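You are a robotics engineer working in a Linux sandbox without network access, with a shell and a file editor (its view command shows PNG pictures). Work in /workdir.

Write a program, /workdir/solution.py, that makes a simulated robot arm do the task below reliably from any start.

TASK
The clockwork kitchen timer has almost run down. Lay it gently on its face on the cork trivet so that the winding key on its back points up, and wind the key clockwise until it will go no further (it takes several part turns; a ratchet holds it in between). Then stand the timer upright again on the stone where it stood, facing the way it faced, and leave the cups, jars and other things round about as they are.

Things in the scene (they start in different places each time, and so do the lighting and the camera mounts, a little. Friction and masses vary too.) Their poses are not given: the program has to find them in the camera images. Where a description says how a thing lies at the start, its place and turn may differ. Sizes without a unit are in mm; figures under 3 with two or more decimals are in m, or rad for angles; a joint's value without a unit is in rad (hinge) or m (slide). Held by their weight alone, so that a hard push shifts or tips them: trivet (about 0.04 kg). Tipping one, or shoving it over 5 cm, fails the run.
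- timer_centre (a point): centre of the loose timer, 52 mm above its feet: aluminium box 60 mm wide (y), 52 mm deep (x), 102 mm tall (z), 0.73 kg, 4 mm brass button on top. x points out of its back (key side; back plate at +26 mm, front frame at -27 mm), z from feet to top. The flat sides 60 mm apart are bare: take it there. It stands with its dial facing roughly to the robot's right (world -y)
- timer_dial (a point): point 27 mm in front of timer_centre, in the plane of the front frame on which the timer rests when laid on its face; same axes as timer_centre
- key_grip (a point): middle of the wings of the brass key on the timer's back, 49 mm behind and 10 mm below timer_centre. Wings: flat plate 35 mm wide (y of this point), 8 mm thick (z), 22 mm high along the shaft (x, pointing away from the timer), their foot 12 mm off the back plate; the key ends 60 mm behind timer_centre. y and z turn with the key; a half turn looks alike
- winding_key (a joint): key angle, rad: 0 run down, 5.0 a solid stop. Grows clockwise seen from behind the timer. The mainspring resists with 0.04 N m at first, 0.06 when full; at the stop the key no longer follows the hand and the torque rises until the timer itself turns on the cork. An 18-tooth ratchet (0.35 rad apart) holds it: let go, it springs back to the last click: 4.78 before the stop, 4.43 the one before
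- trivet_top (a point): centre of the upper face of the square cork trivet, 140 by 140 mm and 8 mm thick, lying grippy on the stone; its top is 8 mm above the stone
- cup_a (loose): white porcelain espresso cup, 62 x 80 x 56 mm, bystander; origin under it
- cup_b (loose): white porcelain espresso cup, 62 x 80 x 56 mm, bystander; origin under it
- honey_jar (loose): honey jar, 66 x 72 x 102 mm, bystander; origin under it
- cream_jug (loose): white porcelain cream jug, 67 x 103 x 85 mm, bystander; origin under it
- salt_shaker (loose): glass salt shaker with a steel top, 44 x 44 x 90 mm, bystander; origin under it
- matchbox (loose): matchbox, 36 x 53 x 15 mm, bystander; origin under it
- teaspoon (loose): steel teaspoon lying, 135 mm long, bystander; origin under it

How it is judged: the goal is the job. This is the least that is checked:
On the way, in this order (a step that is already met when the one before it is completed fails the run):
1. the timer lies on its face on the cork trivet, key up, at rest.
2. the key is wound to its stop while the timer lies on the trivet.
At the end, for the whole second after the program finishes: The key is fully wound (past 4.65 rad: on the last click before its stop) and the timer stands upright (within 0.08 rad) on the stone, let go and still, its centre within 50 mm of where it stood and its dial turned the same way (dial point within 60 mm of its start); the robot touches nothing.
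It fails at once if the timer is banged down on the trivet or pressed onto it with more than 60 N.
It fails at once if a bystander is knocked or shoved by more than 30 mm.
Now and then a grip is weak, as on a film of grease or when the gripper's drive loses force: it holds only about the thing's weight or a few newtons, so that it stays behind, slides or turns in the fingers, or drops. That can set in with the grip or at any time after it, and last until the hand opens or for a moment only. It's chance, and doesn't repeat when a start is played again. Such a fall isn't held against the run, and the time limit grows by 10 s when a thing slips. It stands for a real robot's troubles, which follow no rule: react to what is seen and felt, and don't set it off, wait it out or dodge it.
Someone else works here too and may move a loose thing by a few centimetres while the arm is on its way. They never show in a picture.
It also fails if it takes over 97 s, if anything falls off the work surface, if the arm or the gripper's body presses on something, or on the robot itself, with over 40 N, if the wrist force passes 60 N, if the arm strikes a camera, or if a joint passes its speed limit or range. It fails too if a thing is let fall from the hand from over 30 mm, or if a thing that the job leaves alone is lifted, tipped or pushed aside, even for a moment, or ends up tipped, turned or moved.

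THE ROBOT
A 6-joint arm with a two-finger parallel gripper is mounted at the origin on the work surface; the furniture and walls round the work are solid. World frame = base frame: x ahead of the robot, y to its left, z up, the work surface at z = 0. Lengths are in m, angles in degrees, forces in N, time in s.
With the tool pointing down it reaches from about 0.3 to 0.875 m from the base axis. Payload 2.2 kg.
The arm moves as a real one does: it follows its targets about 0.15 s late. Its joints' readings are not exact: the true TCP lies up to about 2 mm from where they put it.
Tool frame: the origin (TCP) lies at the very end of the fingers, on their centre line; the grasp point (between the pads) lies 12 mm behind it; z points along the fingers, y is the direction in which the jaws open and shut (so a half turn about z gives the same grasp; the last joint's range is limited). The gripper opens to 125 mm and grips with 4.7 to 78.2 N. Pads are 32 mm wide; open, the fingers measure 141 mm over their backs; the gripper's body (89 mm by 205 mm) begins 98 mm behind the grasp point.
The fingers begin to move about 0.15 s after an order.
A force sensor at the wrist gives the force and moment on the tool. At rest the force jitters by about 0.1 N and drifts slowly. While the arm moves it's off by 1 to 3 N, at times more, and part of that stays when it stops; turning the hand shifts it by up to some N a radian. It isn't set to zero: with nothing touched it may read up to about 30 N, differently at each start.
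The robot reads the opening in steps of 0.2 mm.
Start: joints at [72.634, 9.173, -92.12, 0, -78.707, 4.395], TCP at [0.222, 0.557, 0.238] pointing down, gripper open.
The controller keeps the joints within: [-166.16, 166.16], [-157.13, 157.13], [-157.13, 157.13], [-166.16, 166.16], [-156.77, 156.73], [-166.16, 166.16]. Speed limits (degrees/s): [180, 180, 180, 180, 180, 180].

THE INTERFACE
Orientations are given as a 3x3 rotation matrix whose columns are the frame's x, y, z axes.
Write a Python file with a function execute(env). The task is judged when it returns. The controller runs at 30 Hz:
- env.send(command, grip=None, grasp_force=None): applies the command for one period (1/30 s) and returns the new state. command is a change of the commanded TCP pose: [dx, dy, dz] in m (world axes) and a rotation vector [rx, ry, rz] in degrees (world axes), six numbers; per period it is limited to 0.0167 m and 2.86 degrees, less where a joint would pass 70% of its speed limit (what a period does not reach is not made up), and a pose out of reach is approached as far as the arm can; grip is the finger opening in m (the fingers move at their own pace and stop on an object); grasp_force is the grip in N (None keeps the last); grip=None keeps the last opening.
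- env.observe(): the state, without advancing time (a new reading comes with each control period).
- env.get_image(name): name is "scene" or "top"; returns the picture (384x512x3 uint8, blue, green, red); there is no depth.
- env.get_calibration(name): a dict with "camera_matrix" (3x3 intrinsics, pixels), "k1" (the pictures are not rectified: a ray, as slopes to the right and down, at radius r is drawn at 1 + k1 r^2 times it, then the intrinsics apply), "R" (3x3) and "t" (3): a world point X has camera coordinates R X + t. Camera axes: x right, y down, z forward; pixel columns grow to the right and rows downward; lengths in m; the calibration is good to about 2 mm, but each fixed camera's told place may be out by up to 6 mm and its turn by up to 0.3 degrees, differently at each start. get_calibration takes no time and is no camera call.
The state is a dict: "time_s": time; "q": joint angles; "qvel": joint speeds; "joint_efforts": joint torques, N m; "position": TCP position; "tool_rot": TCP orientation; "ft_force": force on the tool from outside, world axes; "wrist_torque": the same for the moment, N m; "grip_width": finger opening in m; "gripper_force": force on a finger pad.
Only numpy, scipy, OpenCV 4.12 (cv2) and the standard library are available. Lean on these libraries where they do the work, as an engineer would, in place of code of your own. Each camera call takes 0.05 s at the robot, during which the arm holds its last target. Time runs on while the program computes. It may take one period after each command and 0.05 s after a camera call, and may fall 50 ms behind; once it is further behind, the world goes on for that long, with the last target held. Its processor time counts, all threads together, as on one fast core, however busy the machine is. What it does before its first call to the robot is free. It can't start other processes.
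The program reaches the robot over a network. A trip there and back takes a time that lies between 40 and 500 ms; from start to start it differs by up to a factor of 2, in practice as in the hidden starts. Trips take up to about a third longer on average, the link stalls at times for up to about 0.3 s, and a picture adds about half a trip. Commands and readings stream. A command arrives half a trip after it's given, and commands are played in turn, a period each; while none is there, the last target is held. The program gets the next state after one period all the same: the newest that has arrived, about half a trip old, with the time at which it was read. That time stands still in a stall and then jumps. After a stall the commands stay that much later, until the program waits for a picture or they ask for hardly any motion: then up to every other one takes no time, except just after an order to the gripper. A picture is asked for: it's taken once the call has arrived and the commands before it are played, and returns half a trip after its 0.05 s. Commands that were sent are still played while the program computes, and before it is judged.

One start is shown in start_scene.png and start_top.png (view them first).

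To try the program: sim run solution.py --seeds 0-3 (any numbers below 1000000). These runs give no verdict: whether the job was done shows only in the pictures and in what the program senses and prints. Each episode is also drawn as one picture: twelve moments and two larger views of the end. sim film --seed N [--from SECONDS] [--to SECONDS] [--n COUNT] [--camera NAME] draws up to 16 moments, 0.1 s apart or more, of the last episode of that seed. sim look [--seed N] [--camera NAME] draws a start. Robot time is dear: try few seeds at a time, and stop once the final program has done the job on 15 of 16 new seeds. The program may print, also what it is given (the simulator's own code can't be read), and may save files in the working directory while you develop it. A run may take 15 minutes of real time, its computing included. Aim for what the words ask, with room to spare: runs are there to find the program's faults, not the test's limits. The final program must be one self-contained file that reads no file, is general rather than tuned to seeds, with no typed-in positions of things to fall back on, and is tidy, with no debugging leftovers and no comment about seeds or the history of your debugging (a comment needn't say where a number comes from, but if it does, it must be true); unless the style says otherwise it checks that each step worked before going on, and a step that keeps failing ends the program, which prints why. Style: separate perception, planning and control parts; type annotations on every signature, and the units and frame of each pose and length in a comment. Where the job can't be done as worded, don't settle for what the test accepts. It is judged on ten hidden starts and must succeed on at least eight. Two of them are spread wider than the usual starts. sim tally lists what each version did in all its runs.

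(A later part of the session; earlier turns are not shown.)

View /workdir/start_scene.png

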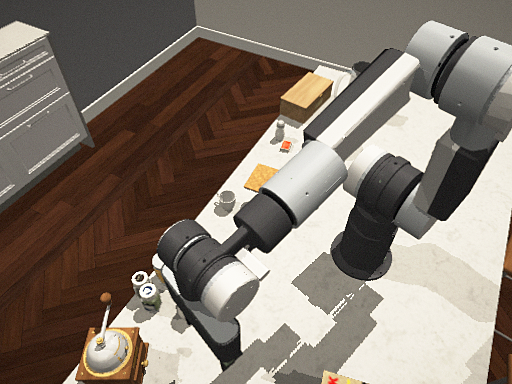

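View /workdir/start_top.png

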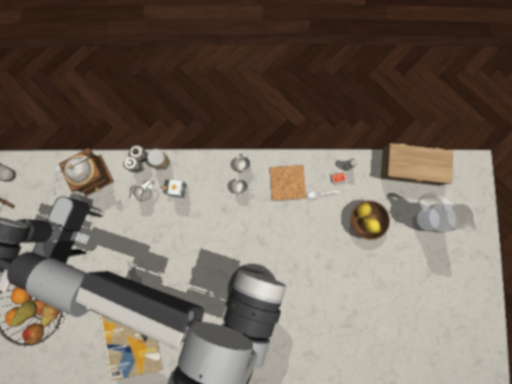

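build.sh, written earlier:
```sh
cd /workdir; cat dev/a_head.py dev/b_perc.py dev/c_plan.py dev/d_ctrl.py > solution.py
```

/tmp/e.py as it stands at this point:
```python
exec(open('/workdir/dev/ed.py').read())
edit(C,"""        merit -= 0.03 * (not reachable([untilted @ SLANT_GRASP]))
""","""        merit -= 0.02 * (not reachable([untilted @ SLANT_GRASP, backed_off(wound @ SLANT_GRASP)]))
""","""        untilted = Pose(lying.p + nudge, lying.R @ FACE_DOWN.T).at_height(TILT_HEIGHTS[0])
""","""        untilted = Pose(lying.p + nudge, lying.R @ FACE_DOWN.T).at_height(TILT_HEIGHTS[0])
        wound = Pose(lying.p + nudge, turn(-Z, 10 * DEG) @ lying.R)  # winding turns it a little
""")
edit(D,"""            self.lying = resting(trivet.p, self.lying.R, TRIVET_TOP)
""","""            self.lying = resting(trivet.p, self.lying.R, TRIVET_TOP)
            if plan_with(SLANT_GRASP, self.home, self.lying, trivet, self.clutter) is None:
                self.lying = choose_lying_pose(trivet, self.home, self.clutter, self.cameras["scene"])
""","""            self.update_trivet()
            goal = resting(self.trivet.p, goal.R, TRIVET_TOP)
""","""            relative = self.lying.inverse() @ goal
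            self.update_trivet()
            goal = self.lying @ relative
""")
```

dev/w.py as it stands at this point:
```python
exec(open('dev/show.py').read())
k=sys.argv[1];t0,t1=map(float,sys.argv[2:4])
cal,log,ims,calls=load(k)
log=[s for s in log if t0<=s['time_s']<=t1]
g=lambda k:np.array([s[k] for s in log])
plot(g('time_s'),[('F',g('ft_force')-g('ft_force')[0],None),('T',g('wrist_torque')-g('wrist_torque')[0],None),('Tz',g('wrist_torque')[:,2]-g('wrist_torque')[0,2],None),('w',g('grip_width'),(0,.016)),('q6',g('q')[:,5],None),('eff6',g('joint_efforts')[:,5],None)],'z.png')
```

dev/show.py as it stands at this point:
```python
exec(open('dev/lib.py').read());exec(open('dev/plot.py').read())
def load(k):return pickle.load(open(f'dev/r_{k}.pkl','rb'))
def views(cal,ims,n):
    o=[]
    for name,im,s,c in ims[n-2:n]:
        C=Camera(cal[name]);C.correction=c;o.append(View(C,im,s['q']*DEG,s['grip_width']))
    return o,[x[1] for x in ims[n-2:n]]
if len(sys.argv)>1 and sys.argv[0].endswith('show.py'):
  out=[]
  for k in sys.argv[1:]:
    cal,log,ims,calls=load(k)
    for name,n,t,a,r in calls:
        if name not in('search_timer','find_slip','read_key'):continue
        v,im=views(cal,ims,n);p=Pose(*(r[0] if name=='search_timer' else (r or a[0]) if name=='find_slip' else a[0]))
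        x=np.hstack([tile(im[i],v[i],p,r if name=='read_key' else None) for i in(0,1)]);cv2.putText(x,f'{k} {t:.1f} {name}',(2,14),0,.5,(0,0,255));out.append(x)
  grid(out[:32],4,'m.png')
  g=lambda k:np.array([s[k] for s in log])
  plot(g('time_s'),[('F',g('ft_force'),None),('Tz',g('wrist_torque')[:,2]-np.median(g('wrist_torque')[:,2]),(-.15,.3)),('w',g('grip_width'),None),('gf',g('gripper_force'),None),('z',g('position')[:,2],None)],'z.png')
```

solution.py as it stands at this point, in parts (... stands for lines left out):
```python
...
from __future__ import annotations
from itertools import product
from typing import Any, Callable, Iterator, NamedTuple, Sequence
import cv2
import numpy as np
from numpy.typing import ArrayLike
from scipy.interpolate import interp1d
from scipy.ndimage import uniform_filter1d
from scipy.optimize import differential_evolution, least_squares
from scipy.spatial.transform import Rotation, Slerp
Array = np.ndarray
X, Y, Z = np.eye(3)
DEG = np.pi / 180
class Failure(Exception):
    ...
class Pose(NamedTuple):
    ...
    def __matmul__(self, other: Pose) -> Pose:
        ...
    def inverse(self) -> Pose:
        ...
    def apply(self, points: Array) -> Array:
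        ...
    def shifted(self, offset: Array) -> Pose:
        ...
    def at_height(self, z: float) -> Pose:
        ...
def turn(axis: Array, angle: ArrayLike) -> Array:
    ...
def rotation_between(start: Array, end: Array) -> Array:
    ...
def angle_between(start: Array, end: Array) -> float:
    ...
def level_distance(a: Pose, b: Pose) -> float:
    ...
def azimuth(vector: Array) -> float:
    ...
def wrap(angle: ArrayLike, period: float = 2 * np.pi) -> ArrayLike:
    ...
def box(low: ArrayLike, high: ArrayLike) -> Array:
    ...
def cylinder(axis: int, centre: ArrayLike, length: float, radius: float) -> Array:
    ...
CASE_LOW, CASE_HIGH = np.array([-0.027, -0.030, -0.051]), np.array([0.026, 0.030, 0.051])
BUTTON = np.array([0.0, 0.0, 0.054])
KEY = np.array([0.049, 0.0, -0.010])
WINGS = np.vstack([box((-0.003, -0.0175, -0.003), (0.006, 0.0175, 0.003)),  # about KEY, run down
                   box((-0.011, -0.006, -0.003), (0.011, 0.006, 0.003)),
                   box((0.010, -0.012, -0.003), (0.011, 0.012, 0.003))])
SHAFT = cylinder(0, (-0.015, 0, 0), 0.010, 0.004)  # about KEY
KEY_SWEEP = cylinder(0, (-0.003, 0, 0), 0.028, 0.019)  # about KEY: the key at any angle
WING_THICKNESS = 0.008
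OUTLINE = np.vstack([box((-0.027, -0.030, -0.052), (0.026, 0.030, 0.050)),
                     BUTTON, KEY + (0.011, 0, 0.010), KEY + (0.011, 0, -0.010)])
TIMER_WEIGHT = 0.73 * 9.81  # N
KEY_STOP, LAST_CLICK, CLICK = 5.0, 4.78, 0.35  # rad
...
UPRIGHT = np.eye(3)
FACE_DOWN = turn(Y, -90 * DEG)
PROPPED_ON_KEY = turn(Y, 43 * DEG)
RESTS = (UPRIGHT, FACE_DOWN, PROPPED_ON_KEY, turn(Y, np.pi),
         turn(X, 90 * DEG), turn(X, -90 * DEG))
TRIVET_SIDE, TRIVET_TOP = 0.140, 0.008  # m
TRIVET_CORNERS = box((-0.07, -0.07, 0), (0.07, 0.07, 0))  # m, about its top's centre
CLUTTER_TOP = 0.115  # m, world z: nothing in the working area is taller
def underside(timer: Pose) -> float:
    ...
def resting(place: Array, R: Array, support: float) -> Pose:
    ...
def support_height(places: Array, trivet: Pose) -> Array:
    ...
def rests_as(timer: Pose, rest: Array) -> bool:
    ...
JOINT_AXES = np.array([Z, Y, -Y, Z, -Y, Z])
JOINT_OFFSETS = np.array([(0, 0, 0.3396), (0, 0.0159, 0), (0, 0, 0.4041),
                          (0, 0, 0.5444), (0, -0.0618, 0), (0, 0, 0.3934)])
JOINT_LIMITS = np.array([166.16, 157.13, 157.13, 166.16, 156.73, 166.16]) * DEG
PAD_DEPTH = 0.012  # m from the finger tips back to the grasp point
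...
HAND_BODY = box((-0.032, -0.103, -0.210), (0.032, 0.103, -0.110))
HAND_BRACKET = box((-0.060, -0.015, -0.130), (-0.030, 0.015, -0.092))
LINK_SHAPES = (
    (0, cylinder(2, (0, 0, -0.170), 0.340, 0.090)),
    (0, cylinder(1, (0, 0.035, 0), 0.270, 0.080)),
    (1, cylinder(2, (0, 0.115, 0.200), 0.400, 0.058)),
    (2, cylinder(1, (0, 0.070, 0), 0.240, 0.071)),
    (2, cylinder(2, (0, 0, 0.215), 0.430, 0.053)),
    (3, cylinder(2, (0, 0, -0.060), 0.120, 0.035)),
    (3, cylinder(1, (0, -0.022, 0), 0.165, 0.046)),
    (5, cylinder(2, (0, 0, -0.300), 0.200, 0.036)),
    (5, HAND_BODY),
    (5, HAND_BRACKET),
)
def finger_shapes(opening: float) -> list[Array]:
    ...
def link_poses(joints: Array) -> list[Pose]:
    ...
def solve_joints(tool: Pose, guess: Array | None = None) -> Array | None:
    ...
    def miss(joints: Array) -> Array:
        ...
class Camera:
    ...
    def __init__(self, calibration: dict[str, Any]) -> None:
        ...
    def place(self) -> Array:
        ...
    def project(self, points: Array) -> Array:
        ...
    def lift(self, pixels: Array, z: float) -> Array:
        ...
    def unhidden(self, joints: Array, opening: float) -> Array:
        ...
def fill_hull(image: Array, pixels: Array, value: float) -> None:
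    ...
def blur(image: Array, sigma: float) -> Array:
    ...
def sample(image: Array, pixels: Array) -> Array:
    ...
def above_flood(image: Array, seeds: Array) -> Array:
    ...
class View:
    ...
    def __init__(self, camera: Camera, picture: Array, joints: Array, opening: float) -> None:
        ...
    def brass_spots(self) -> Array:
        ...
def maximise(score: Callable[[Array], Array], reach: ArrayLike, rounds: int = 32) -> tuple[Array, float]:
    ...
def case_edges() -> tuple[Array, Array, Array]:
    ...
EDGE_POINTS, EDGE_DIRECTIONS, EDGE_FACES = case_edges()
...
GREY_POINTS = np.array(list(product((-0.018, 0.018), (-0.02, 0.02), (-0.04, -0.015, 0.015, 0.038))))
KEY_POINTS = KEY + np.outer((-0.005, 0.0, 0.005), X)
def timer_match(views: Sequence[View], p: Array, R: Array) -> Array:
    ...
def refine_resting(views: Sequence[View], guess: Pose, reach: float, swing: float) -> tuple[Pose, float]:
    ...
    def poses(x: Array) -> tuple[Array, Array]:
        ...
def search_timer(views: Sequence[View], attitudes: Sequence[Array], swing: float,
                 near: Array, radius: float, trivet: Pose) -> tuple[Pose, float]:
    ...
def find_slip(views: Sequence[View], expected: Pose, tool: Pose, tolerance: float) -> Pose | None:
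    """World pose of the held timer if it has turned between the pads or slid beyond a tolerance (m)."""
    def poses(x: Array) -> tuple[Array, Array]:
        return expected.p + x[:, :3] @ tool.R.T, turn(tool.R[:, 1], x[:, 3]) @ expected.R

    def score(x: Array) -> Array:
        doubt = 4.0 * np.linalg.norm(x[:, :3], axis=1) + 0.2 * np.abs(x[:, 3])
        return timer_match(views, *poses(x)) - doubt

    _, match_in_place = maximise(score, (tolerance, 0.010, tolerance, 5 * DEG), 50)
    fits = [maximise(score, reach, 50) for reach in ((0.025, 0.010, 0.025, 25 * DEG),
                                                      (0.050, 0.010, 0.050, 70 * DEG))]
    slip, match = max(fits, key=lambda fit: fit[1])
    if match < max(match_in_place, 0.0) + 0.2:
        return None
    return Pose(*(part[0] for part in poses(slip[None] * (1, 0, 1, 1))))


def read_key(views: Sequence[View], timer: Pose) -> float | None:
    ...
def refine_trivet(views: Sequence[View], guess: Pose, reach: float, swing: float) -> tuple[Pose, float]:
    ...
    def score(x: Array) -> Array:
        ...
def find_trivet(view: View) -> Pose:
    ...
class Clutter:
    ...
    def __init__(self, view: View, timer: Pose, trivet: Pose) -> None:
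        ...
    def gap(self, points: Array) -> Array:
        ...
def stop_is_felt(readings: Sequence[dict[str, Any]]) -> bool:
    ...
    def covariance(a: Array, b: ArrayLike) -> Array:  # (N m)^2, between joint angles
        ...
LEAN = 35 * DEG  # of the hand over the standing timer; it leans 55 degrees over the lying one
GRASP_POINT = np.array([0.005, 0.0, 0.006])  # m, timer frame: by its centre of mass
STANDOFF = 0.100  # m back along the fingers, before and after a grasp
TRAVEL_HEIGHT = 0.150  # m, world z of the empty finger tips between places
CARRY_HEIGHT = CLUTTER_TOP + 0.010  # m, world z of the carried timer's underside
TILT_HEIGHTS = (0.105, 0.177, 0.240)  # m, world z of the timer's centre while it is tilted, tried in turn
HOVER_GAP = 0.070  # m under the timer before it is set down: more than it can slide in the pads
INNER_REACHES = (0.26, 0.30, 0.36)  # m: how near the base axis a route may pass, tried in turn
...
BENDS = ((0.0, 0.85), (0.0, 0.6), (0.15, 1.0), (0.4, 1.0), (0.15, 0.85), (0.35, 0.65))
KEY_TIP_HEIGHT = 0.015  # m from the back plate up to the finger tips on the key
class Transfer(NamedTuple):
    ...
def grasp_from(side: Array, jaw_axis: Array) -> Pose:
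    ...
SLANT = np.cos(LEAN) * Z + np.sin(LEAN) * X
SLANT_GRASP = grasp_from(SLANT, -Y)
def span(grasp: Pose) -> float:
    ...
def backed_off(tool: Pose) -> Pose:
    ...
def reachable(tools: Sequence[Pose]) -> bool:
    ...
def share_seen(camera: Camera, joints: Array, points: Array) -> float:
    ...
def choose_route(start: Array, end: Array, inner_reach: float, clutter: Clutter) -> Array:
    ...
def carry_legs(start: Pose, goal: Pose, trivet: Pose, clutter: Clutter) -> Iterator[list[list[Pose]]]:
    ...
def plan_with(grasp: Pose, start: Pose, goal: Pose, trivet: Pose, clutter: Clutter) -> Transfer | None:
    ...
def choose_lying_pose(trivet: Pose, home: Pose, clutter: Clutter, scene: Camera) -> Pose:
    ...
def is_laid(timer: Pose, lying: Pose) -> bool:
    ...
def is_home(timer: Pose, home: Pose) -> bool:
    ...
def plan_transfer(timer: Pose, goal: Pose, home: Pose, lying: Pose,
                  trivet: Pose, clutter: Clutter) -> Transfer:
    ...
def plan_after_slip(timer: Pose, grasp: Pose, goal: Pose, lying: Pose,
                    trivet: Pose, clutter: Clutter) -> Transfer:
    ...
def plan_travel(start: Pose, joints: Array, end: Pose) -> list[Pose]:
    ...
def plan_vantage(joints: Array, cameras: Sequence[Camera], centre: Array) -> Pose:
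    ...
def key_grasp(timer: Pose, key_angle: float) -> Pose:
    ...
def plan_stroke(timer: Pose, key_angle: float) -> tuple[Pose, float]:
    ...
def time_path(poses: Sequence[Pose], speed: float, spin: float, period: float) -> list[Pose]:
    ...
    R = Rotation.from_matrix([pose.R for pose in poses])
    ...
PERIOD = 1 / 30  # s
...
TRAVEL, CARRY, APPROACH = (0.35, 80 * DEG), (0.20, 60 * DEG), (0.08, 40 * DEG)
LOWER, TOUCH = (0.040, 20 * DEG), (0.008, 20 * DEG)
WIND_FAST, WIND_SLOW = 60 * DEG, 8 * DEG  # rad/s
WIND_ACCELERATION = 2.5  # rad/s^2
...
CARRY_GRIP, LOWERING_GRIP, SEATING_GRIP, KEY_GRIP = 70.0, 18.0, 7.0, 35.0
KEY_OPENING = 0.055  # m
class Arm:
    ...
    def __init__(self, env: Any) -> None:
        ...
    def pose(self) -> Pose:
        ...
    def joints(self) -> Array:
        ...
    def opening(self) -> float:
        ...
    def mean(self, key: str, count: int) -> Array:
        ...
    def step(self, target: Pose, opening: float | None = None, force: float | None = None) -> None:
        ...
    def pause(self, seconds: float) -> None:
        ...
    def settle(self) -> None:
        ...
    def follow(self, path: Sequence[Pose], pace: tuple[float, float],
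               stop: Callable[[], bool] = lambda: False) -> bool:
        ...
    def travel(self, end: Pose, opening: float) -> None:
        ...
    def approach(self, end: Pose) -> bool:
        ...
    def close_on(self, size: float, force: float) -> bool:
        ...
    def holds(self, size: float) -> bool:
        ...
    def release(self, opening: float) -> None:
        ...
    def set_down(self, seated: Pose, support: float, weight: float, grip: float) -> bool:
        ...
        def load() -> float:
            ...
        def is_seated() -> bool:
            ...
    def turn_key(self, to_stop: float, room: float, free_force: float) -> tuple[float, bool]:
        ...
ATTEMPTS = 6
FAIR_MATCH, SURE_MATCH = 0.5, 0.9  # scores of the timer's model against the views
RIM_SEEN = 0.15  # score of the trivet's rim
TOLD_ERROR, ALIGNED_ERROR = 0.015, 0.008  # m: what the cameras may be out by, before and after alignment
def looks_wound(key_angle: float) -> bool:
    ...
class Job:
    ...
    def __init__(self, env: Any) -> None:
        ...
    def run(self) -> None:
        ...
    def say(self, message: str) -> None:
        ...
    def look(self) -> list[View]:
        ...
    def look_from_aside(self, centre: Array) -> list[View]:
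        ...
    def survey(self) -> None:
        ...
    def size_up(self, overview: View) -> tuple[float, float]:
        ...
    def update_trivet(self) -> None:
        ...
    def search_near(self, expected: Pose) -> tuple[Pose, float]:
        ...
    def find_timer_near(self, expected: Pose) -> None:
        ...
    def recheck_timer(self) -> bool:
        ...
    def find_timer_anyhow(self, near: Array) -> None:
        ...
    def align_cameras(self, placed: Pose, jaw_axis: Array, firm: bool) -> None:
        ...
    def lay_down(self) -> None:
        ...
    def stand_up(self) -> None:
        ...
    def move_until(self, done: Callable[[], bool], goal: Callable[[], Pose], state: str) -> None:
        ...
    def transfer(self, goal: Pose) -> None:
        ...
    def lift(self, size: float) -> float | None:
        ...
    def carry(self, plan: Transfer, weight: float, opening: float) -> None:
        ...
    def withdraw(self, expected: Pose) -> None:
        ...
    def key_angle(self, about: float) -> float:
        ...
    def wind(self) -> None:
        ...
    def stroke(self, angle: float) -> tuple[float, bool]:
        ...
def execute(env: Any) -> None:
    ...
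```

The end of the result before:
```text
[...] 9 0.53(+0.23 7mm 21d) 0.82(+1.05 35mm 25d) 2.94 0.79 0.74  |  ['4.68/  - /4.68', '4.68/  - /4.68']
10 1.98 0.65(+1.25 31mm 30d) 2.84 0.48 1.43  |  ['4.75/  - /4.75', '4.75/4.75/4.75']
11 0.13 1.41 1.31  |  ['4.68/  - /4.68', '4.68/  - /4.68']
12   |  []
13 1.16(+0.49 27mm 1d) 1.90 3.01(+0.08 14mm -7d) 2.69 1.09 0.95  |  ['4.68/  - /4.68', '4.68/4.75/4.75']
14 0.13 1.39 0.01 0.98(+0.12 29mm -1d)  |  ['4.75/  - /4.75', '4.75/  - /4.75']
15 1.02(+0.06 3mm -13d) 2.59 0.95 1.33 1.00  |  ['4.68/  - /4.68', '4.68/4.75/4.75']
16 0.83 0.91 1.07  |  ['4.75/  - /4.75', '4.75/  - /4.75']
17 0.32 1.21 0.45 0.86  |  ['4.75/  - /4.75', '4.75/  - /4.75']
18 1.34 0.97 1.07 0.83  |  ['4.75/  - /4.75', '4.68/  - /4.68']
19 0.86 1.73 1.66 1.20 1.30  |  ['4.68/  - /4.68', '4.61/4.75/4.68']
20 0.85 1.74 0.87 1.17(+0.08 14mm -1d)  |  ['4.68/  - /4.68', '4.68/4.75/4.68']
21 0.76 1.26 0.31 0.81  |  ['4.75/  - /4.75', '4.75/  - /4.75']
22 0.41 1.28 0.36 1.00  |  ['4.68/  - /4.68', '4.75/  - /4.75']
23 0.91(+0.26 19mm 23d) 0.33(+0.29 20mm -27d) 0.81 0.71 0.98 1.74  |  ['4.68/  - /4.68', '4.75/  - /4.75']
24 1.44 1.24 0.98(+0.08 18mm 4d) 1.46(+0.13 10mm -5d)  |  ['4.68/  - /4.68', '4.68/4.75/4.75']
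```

```bash
cd /workdir && python3 - <<'EOF'
exec(open('/workdir/dev/ed.py').read())
edit(B,"max(match_in_place, 0.0) + 0.2:","max(match_in_place, 0.0) + 0.35:")
EOF
sh dev/build.sh; cat > dev/ke.py <<'EOF'
exec(open('dev/show.py').read())
import os
out=[]
for k in range(0,80):
    if not os.path.exists(f'dev/r_{k}.pkl'):continue
    cal,log,ims,calls=load(k);name,n,t,a,r=[c for c in calls if c[0]=='search_timer'][-1];p=Pose(*r[0])
    if p.R[2,2]<.9:continue
    f=lambda x:'  - ' if x is None else '%.2f'%(4.78+wrap(x-4.78,np.pi))
    v,im=views(cal,ims,len(ims));print(k,'/'.join(f(read_key(x,p)) for x in(v[:1],v[1:],v)))
    out.append(tile(im[0],v[0],p,4.78))
grid(out,8,'m.png')
EOF
python3 dev/ke.py | paste - - - -
```

```text
0   - /4.68/4.68	2   - /  - /  - 	3   - /  - /  - 	4   - /4.68/4.68
5   - /  - /  - 	6   - /4.68/4.68	7   - /4.54/4.54	8   - /4.75/4.75
9   - /5.03/5.03	10   - /4.68/4.68	13   - /4.47/4.47	14   - /4.75/4.75
15   - /4.61/4.61	17   - /4.75/4.75	18   - /4.82/4.82	19   - /4.75/4.75
20   - /4.68/4.68	21   - /5.03/5.03	22   - /4.68/4.68	23 4.96/4.68/4.96
24   - /5.03/5.03
```

```bash
cd /workdir && sed -i 's/v,im=views(cal,ims,len(ims))/v,im=views(cal,ims,n);v[0].clear[:]=1/' dev/ke.py && python3 dev/ke.py | paste - - - -; md5sum solution.py; rm -f dev/final.log; sim run solution.py --seeds 400-407 > dev/o.txt; cat dev/o.txt | tee -a dev/final.log | grep -v drawn; sim tally | tail -1
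```

View /workdir/m.png

```text
0   - /4.68/4.68	2 4.89/  - /4.89	3 4.75/  - /4.75	4   - /4.68/4.68
5 5.31/  - /5.31	6 5.31/4.68/5.10	7 5.38/4.54/5.10	8   - /4.75/4.75
9   - /4.75/5.38	10 4.89/4.68/4.96	13   - /4.47/5.24	14   - /  - /  - 
15   - /4.61/5.03	17   - /5.03/5.03	18   - /4.89/4.89	19 4.75/  - /4.75
20 4.89/4.68/4.89	21 5.17/4.68/4.75	22   - /  - /  - 	23 4.82/  - /4.82
24 5.38/4.61/5.03			
82141478030a6b85cfda3c4dbb7a59cb  solution.py
seed 400: ran (58.49 s, 1.42 s of it while the program computed)
  peaks (forces smoothed over 0.04 s; joint_speed as a share of its limit): {'wrist_N': 10.84, 'joint_speed': 0.55}
  printed:
     21.3 s  the timer is laid on the trivet
     35.2 s  the key was turned to 5.10 rad, met its stop and is seen at 4.68 rad
     57.1 s  the timer is standing in its place
seed 401: ran (62.92 s, 1.59 s of it while the program computed)
  peaks (forces smoothed over 0.04 s; joint_speed as a share of its limit): {'wrist_N': 13.91, 'joint_speed': 0.61}; upsets: ['trivet was moved 19 mm at 11.9 s']
  printed:
     16.7 s  the trivet has moved
     24.4 s  the timer is laid on the trivet
     37.6 s  the key was turned to 5.07 rad, met its stop and is seen at 4.96 rad
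     61.5 s  the timer is standing in its place
seed 402: ran (56.76 s, 1.4 s of it while the program computed)
  peaks (forces smoothed over 0.04 s; joint_speed as a share of its limit): {'wrist_N': 10.53, 'joint_speed': 0.55}; upsets: ['trivet was moved 20 mm at 4.4 s']
  printed:
     14.0 s  the trivet has moved
     21.6 s  the timer is laid on the trivet
     34.7 s  the key was turned to 5.08 rad, met its stop and is seen at 4.75 rad
     55.3 s  the timer is standing in its place
seed 403: ran (63.3 s, 1.48 s of it while the program computed)
  peaks (forces smoothed over 0.04 s; joint_speed as a share of its limit): {'wrist_N': 10.65, 'joint_speed': 0.57}; upsets: ['trivet was moved 28 mm at 10.6 s']
  printed:
     15.9 s  the trivet has moved
     24.9 s  the timer is laid on the trivet
     38.7 s  the key was turned to 5.09 rad, met its stop and is seen at 4.82 rad
     61.9 s  the timer is standing in its place
seed 404: ran (61.99 s, 1.59 s of it while the program computed)
  peaks (forces smoothed over 0.04 s; joint_speed as a share of its limit): {'wrist_N': 10.18, 'joint_speed': 0.57}; upsets: ['trivet was moved 27 mm at 10.7 s']
  printed:
     15.7 s  the trivet has moved
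     22.9 s  the timer is laid on the trivet
     38.3 s  the key was turned to 5.07 rad, met its stop and is seen at 4.68 rad
     60.6 s  the timer is standing in its place
seed 405: ran (62.45 s, 1.43 s of it while the program computed)
  peaks (forces smoothed over 0.04 s; joint_speed as a share of its limit): {'wrist_N': 11.37, 'joint_speed': 0.53}
  printed:
     23.9 s  the timer is laid on the trivet
     37.7 s  the key was turned to 5.09 rad, met its stop and is seen at 4.75 rad
     61.0 s  the timer is standing in its place
seed 406: ran (58.3 s, 1.24 s of it while the program computed)
  peaks (forces smoothed over 0.04 s; joint_speed as a share of its limit): {'wrist_N': 10.51, 'joint_speed': 0.57}
  printed:
     21.7 s  the timer is laid on the trivet
     34.9 s  the key was turned to 5.08 rad, met its stop and is seen at 4.68 rad
     56.9 s  the timer is standing in its place
seed 407: ran (61.23 s, 1.4 s of it while the program computed)
  peaks (forces smoothed over 0.04 s; joint_speed as a share of its limit): {'wrist_N': 11.12, 'joint_speed': 0.55}
  printed:
     22.9 s  the timer is laid on the trivet
     37.0 s  the key was turned to 5.08 rad, met its stop and is seen at 4.75 rad
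     59.8 s  the timer is standing in its place
8 run
version 29, solution.py as it stands: 8 runs, on seeds 400-407; peak wrist force 14 N, highest fall 0 mm, largest shift of a thing to be left alone 4 mm
```

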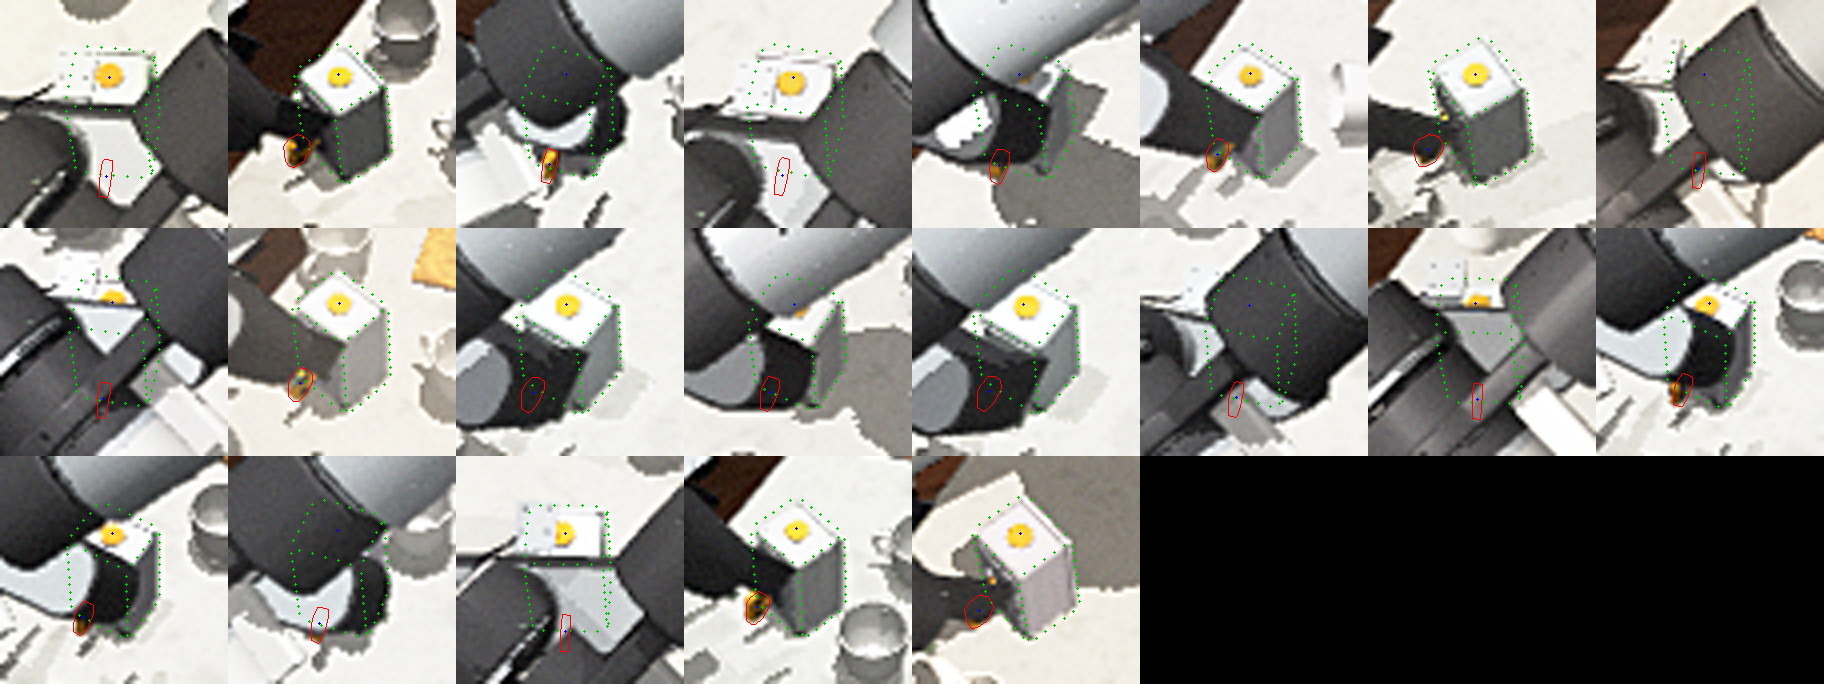

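```bash
cd /workdir && sim run solution.py --seeds 408-415 > dev/o.txt; cat dev/o.txt | tee -a dev/final.log | grep -v drawn; sim tally | tail -1; python3 - <<'EOF'
import cv2,glob,numpy as np
t=[]
for s in range(400,416):
    im=cv2.imread(glob.glob(f'pics/film_*_{s}.png')[-1]);x=cv2.resize(im[830:980,130:480],None,fx=1.4,fy=1.4);cv2.putText(x,str(s),(2,16),0,.6,(255,255,255));t.append(x)
cv2.imwrite('m.png',np.vstack([np.hstack(t[i:i+4]) for i in range(0,16,4)]))
EOF
```

View /workdir/m.png

```text
seed 408: ran (63.95 s, 1.91 s of it while the program computed)
  peaks (forces smoothed over 0.04 s; joint_speed as a share of its limit): {'wrist_N': 10.93, 'joint_speed': 0.56}; upsets: ['trivet was moved 26 mm at 11.6 s']
  printed:
     17.0 s  the trivet has moved
     24.7 s  the timer is laid on the trivet
     40.0 s  the key was turned to 5.07 rad, met its stop and is seen at 4.75 rad
     62.6 s  the timer is standing in its place
seed 409: ran (60.83 s, 1.49 s of it while the program computed)
  peaks (forces smoothed over 0.04 s; joint_speed as a share of its limit): {'wrist_N': 11.76, 'joint_speed': 0.53}
  printed:
     23.8 s  the timer is laid on the trivet
     37.4 s  the key was turned to 5.06 rad, met its stop and is seen at 4.82 rad
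     59.4 s  the timer is standing in its place
seed 410: ran (58.62 s, 1.38 s of it while the program computed)
  peaks (forces smoothed over 0.04 s; joint_speed as a share of its limit): {'wrist_N': 11.27, 'joint_speed': 0.54}
  printed:
     21.5 s  the timer is laid on the trivet
     35.1 s  the key was turned to 5.09 rad, met its stop and is seen at 4.82 rad
     57.2 s  the timer is standing in its place
seed 411: ran (64.12 s, 2.11 s of it while the program computed)
  peaks (forces smoothed over 0.04 s; joint_speed as a share of its limit): {'wrist_N': 10.66, 'joint_speed': 0.55}; upsets: ['trivet was moved 29 mm at 11.2 s']
  printed:
     15.9 s  the trivet has moved
     23.2 s  the timer is laid on the trivet
     36.6 s  the key was turned to 5.09 rad, met its stop and is seen at 4.68 rad
     62.0 s  the timer is standing in its place
seed 412: ran (61.68 s, 1.32 s of it while the program computed)
  peaks (forces smoothed over 0.04 s; joint_speed as a share of its limit): {'wrist_N': 10.58, 'joint_speed': 0.54}
  printed:
     22.9 s  the timer is laid on the trivet
     36.7 s  the key was turned to 5.10 rad, met its stop and is seen at 4.68 rad
     60.3 s  the timer is standing in its place
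seed 413: ran (74.96 s, 1.82 s of it while the program computed)
  peaks (forces smoothed over 0.04 s; joint_speed as a share of its limit): {'wrist_N': 11.15, 'joint_speed': 0.54}; upsets: ['trivet was moved 29 mm at 11.6 s']
  printed:
     16.7 s  the trivet has moved
     23.6 s  the timer is laid on the trivet
     38.7 s  the key was turned to 5.07 rad, met its stop and is seen at 4.05 rad
     51.8 s  the key was turned to 5.06 rad, met its stop and is seen at 4.68 rad
     73.5 s  the timer is standing in its place
seed 414: ran (60.83 s, 1.41 s of it while the program computed)
  peaks (forces smoothed over 0.04 s; joint_speed as a share of its limit): {'wrist_N': 10.31, 'joint_speed': 0.55}
  printed:
     23.0 s  the timer is laid on the trivet
     37.0 s  the key was turned to 5.10 rad, met its stop and is seen at 4.82 rad
     48.6 s  the timer has shifted in the hand
     59.4 s  the timer is standing in its place
seed 415: ran (62.48 s, 1.32 s of it while the program computed)
  peaks (forces smoothed over 0.04 s; joint_speed as a share of its limit): {'wrist_N': 9.88, 'joint_speed': 0.53}
  printed:
     23.3 s  the timer is laid on the trivet
     37.3 s  the key was turned to 5.11 rad, met its stop and is seen at 4.68 rad
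     61.1 s  the timer is standing in its place
8 run
version 29, solution.py as it stands: 16 runs, on seeds 400-415; peak wrist force 14 N, highest fall 0 mm, largest shift of a thing to be left alone 6 mm
```

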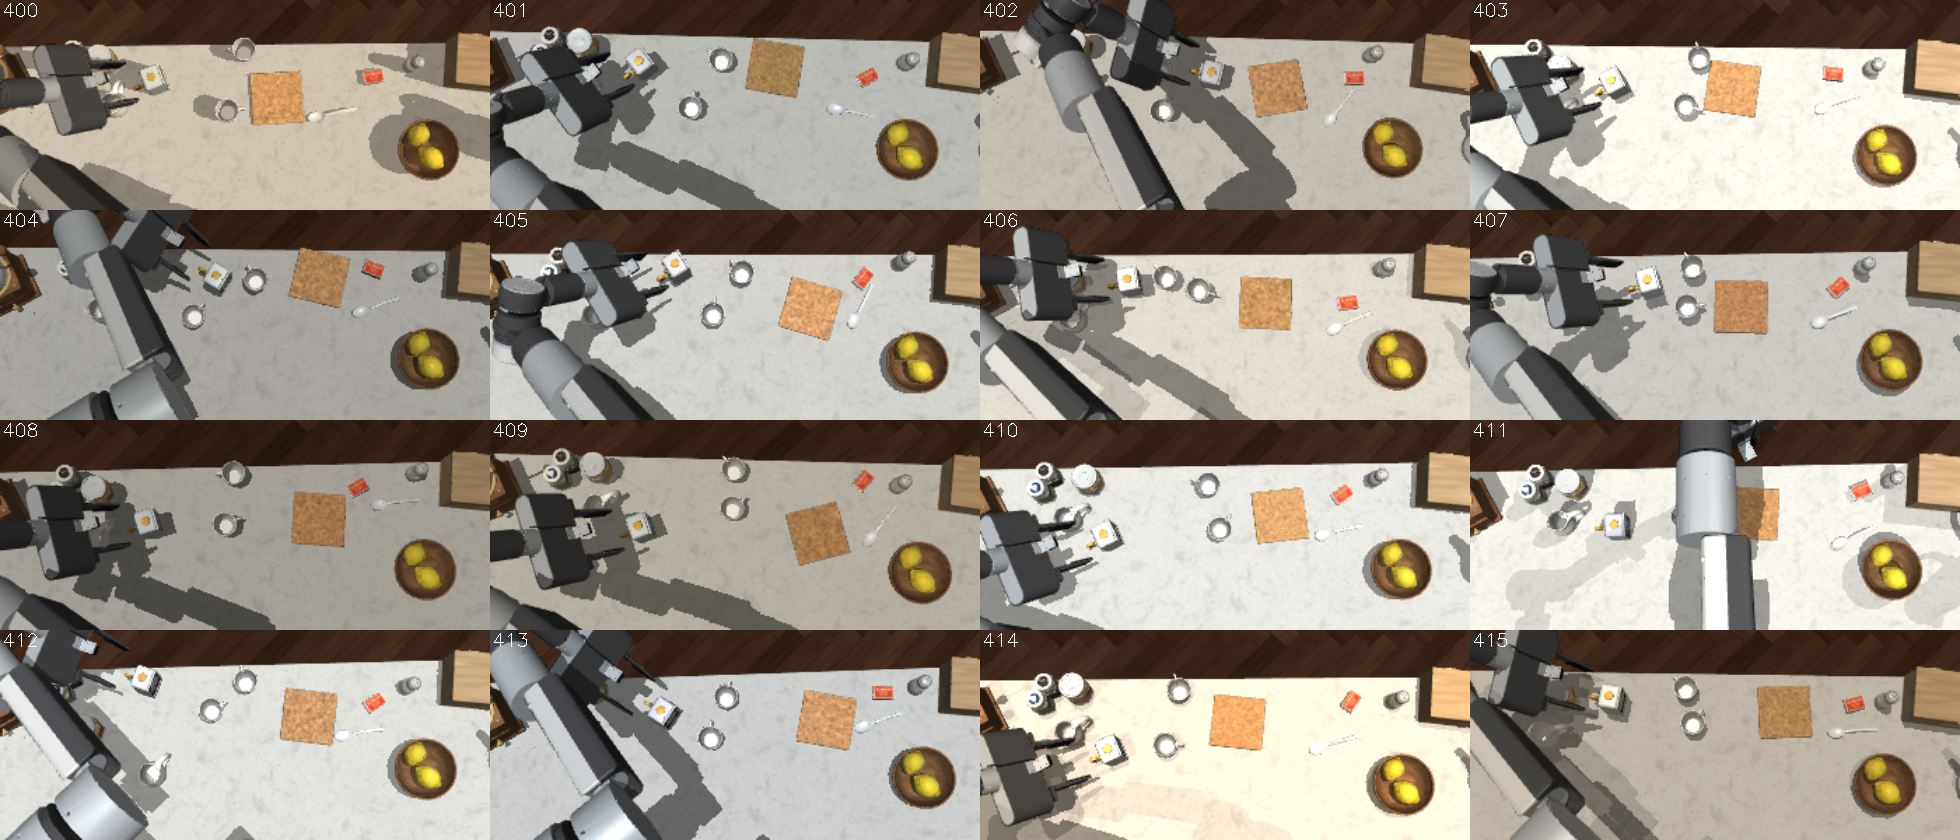

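```bash
cd /workdir && for s in $(seq 400 415); do sim film --seed $s --camera top --n 2 ; done > dev/films.txt; python3 - <<'EOF'
import cv2,numpy as np
t=[]
for l in open('dev/films.txt'):
    p=l.split()[-1];im=cv2.imread(p)
    if not t:print(im.shape)
    W=im.shape[1]//2 if im.shape[1]/im.shape[0]<3.2 else im.shape[1]//3;H=W*3//4;a,b=im[:H,:W],im[:H,W:2*W]
    o=np.dstack([b[...,1],b[...,1],a[...,1]])[int(H*.36):int(H*.64),int(W*.24):int(W*.76)]
    x=cv2.resize(o,(490,200),interpolation=cv2.INTER_CUBIC);cv2.putText(x,p[-7:-4],(2,16),0,.6,(0,255,255));t.append(x)
cv2.imwrite('m.png',np.vstack([np.hstack(t[i:i+4]) for i in range(0,16,4)]))
EOF
md5sum solution.py; grep -nEi "seed|debug|todo|open\(" solution.py; python3 - <<'EOF'
import ast
t=ast.parse(open('/workdir/solution.py').read())
print([f.name for f in ast.walk(t) if isinstance(f,ast.FunctionDef) and (f.returns is None or any(a.annotation is None and a.arg!='self' for a in f.args.args))])
names=[n.id for n in ast.walk(t) if isinstance(n,ast.Name) and isinstance(n.ctx,ast.Load)]+[n.attr for n in ast.walk(t) if isinstance(n,ast.Attribute)]
print([f.name for f in ast.walk(t) if isinstance(f,ast.FunctionDef) and f.name not in names and not f.name.startswith('__')],[n.id for s in t.body if isinstance(s,ast.Assign) for n in ast.walk(s.targets[0]) if isinstance(n,ast.Name) and n.id not in names])
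EOF
sim tally | tail -13
```

View /workdir/m.png

```text
(450, 1200, 3)
82141478030a6b85cfda3c4dbb7a59cb  solution.py
265:def above_flood(image: Array, seeds: Array) -> Array:
266:    """What stands out of an image once the seeds' levels have spread through what they adjoin."""
268:        seeds = np.minimum(cv2.dilate(seeds, None), image)
269:    return np.maximum(image - np.maximum(seeds, 0) - 0.02, 0)
[]
['execute'] []
versions 1-17: 44 runs
version 18, solution.py: 4 runs, on seeds 100-103; peak wrist force 12 N, highest fall 0 mm, largest shift of a thing to be left alone 12 mm
version 19, dev/run.py: 1 runs, on seeds 101; peak wrist force 12 N, highest fall 0 mm, largest shift of a thing to be left alone 3 mm
version 20, solution.py: 4 runs, on seeds 101,104-106; peak wrist force 14 N, highest fall 0 mm, largest shift of a thing to be left alone 3 mm
version 21, solution.py: 4 runs, on seeds 110-113; peak wrist force 13 N, highest fall 0 mm, largest shift of a thing to be left alone 6 mm
version 22, dev/run.py: 1 runs, on seeds 110; peak wrist force 11 N, highest fall 0 mm, largest shift of a thing to be left alone 2 mm
version 23, solution.py: 4 runs, on seeds 120-123; peak wrist force 30 N, highest fall 0 mm, largest shift of a thing to be left alone 4 mm
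version 24, dev/run.py: 1 runs, on seeds 120; peak wrist force 29 N, highest fall 0 mm, largest shift of a thing to be left alone 9 mm
version 25, dev/run.py: 1 runs, on seeds 120; peak wrist force 11 N, highest fall 0 mm, largest shift of a thing to be left alone 1 mm
version 26, solution.py: 8 runs, on seeds 200-207; peak wrist force 23 N, highest fall 0 mm, largest shift of a thing to be left alone 4 mm
version 27, dev/probe4.py: 31 runs, on seeds 202,300-329; peak wrist force 1 N, highest fall 0 mm, largest shift of a thing to be left alone 0 mm
version 28, dev/run.py: 4 runs, on seeds 201-203,207; peak wrist force 12 N, highest fall 0 mm, largest shift of a thing to be left alone 3 mm
version 29, solution.py as it stands: 16 runs, on seeds 400-415; peak wrist force 14 N, highest fall 0 mm, largest shift of a thing to be left alone 6 mm
```

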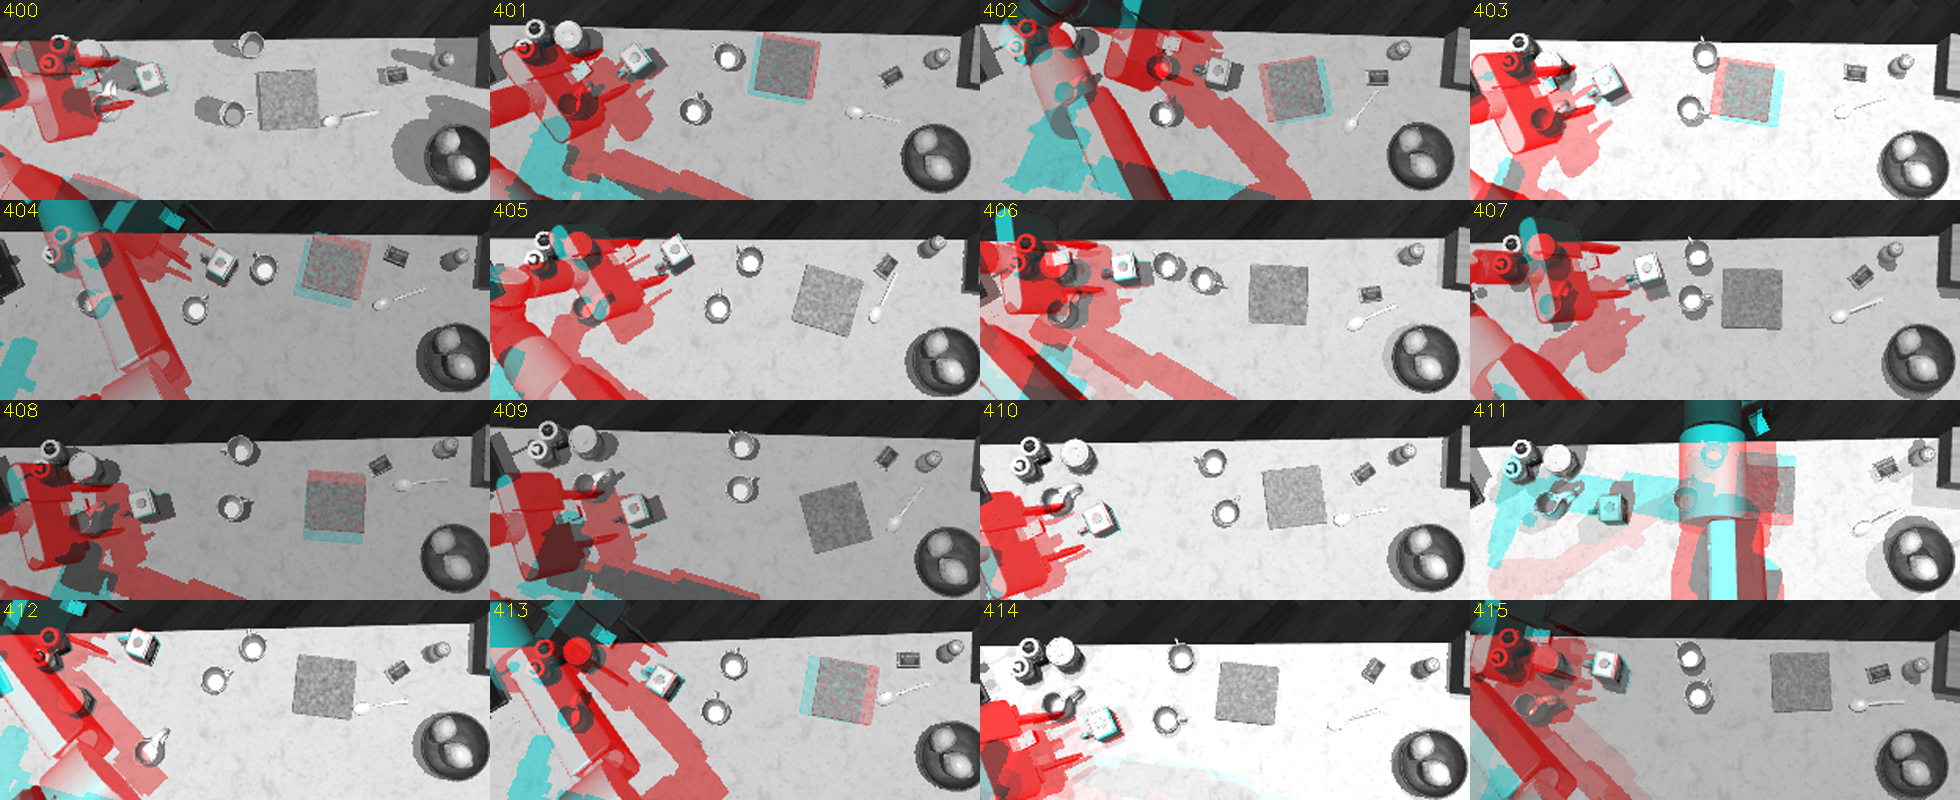

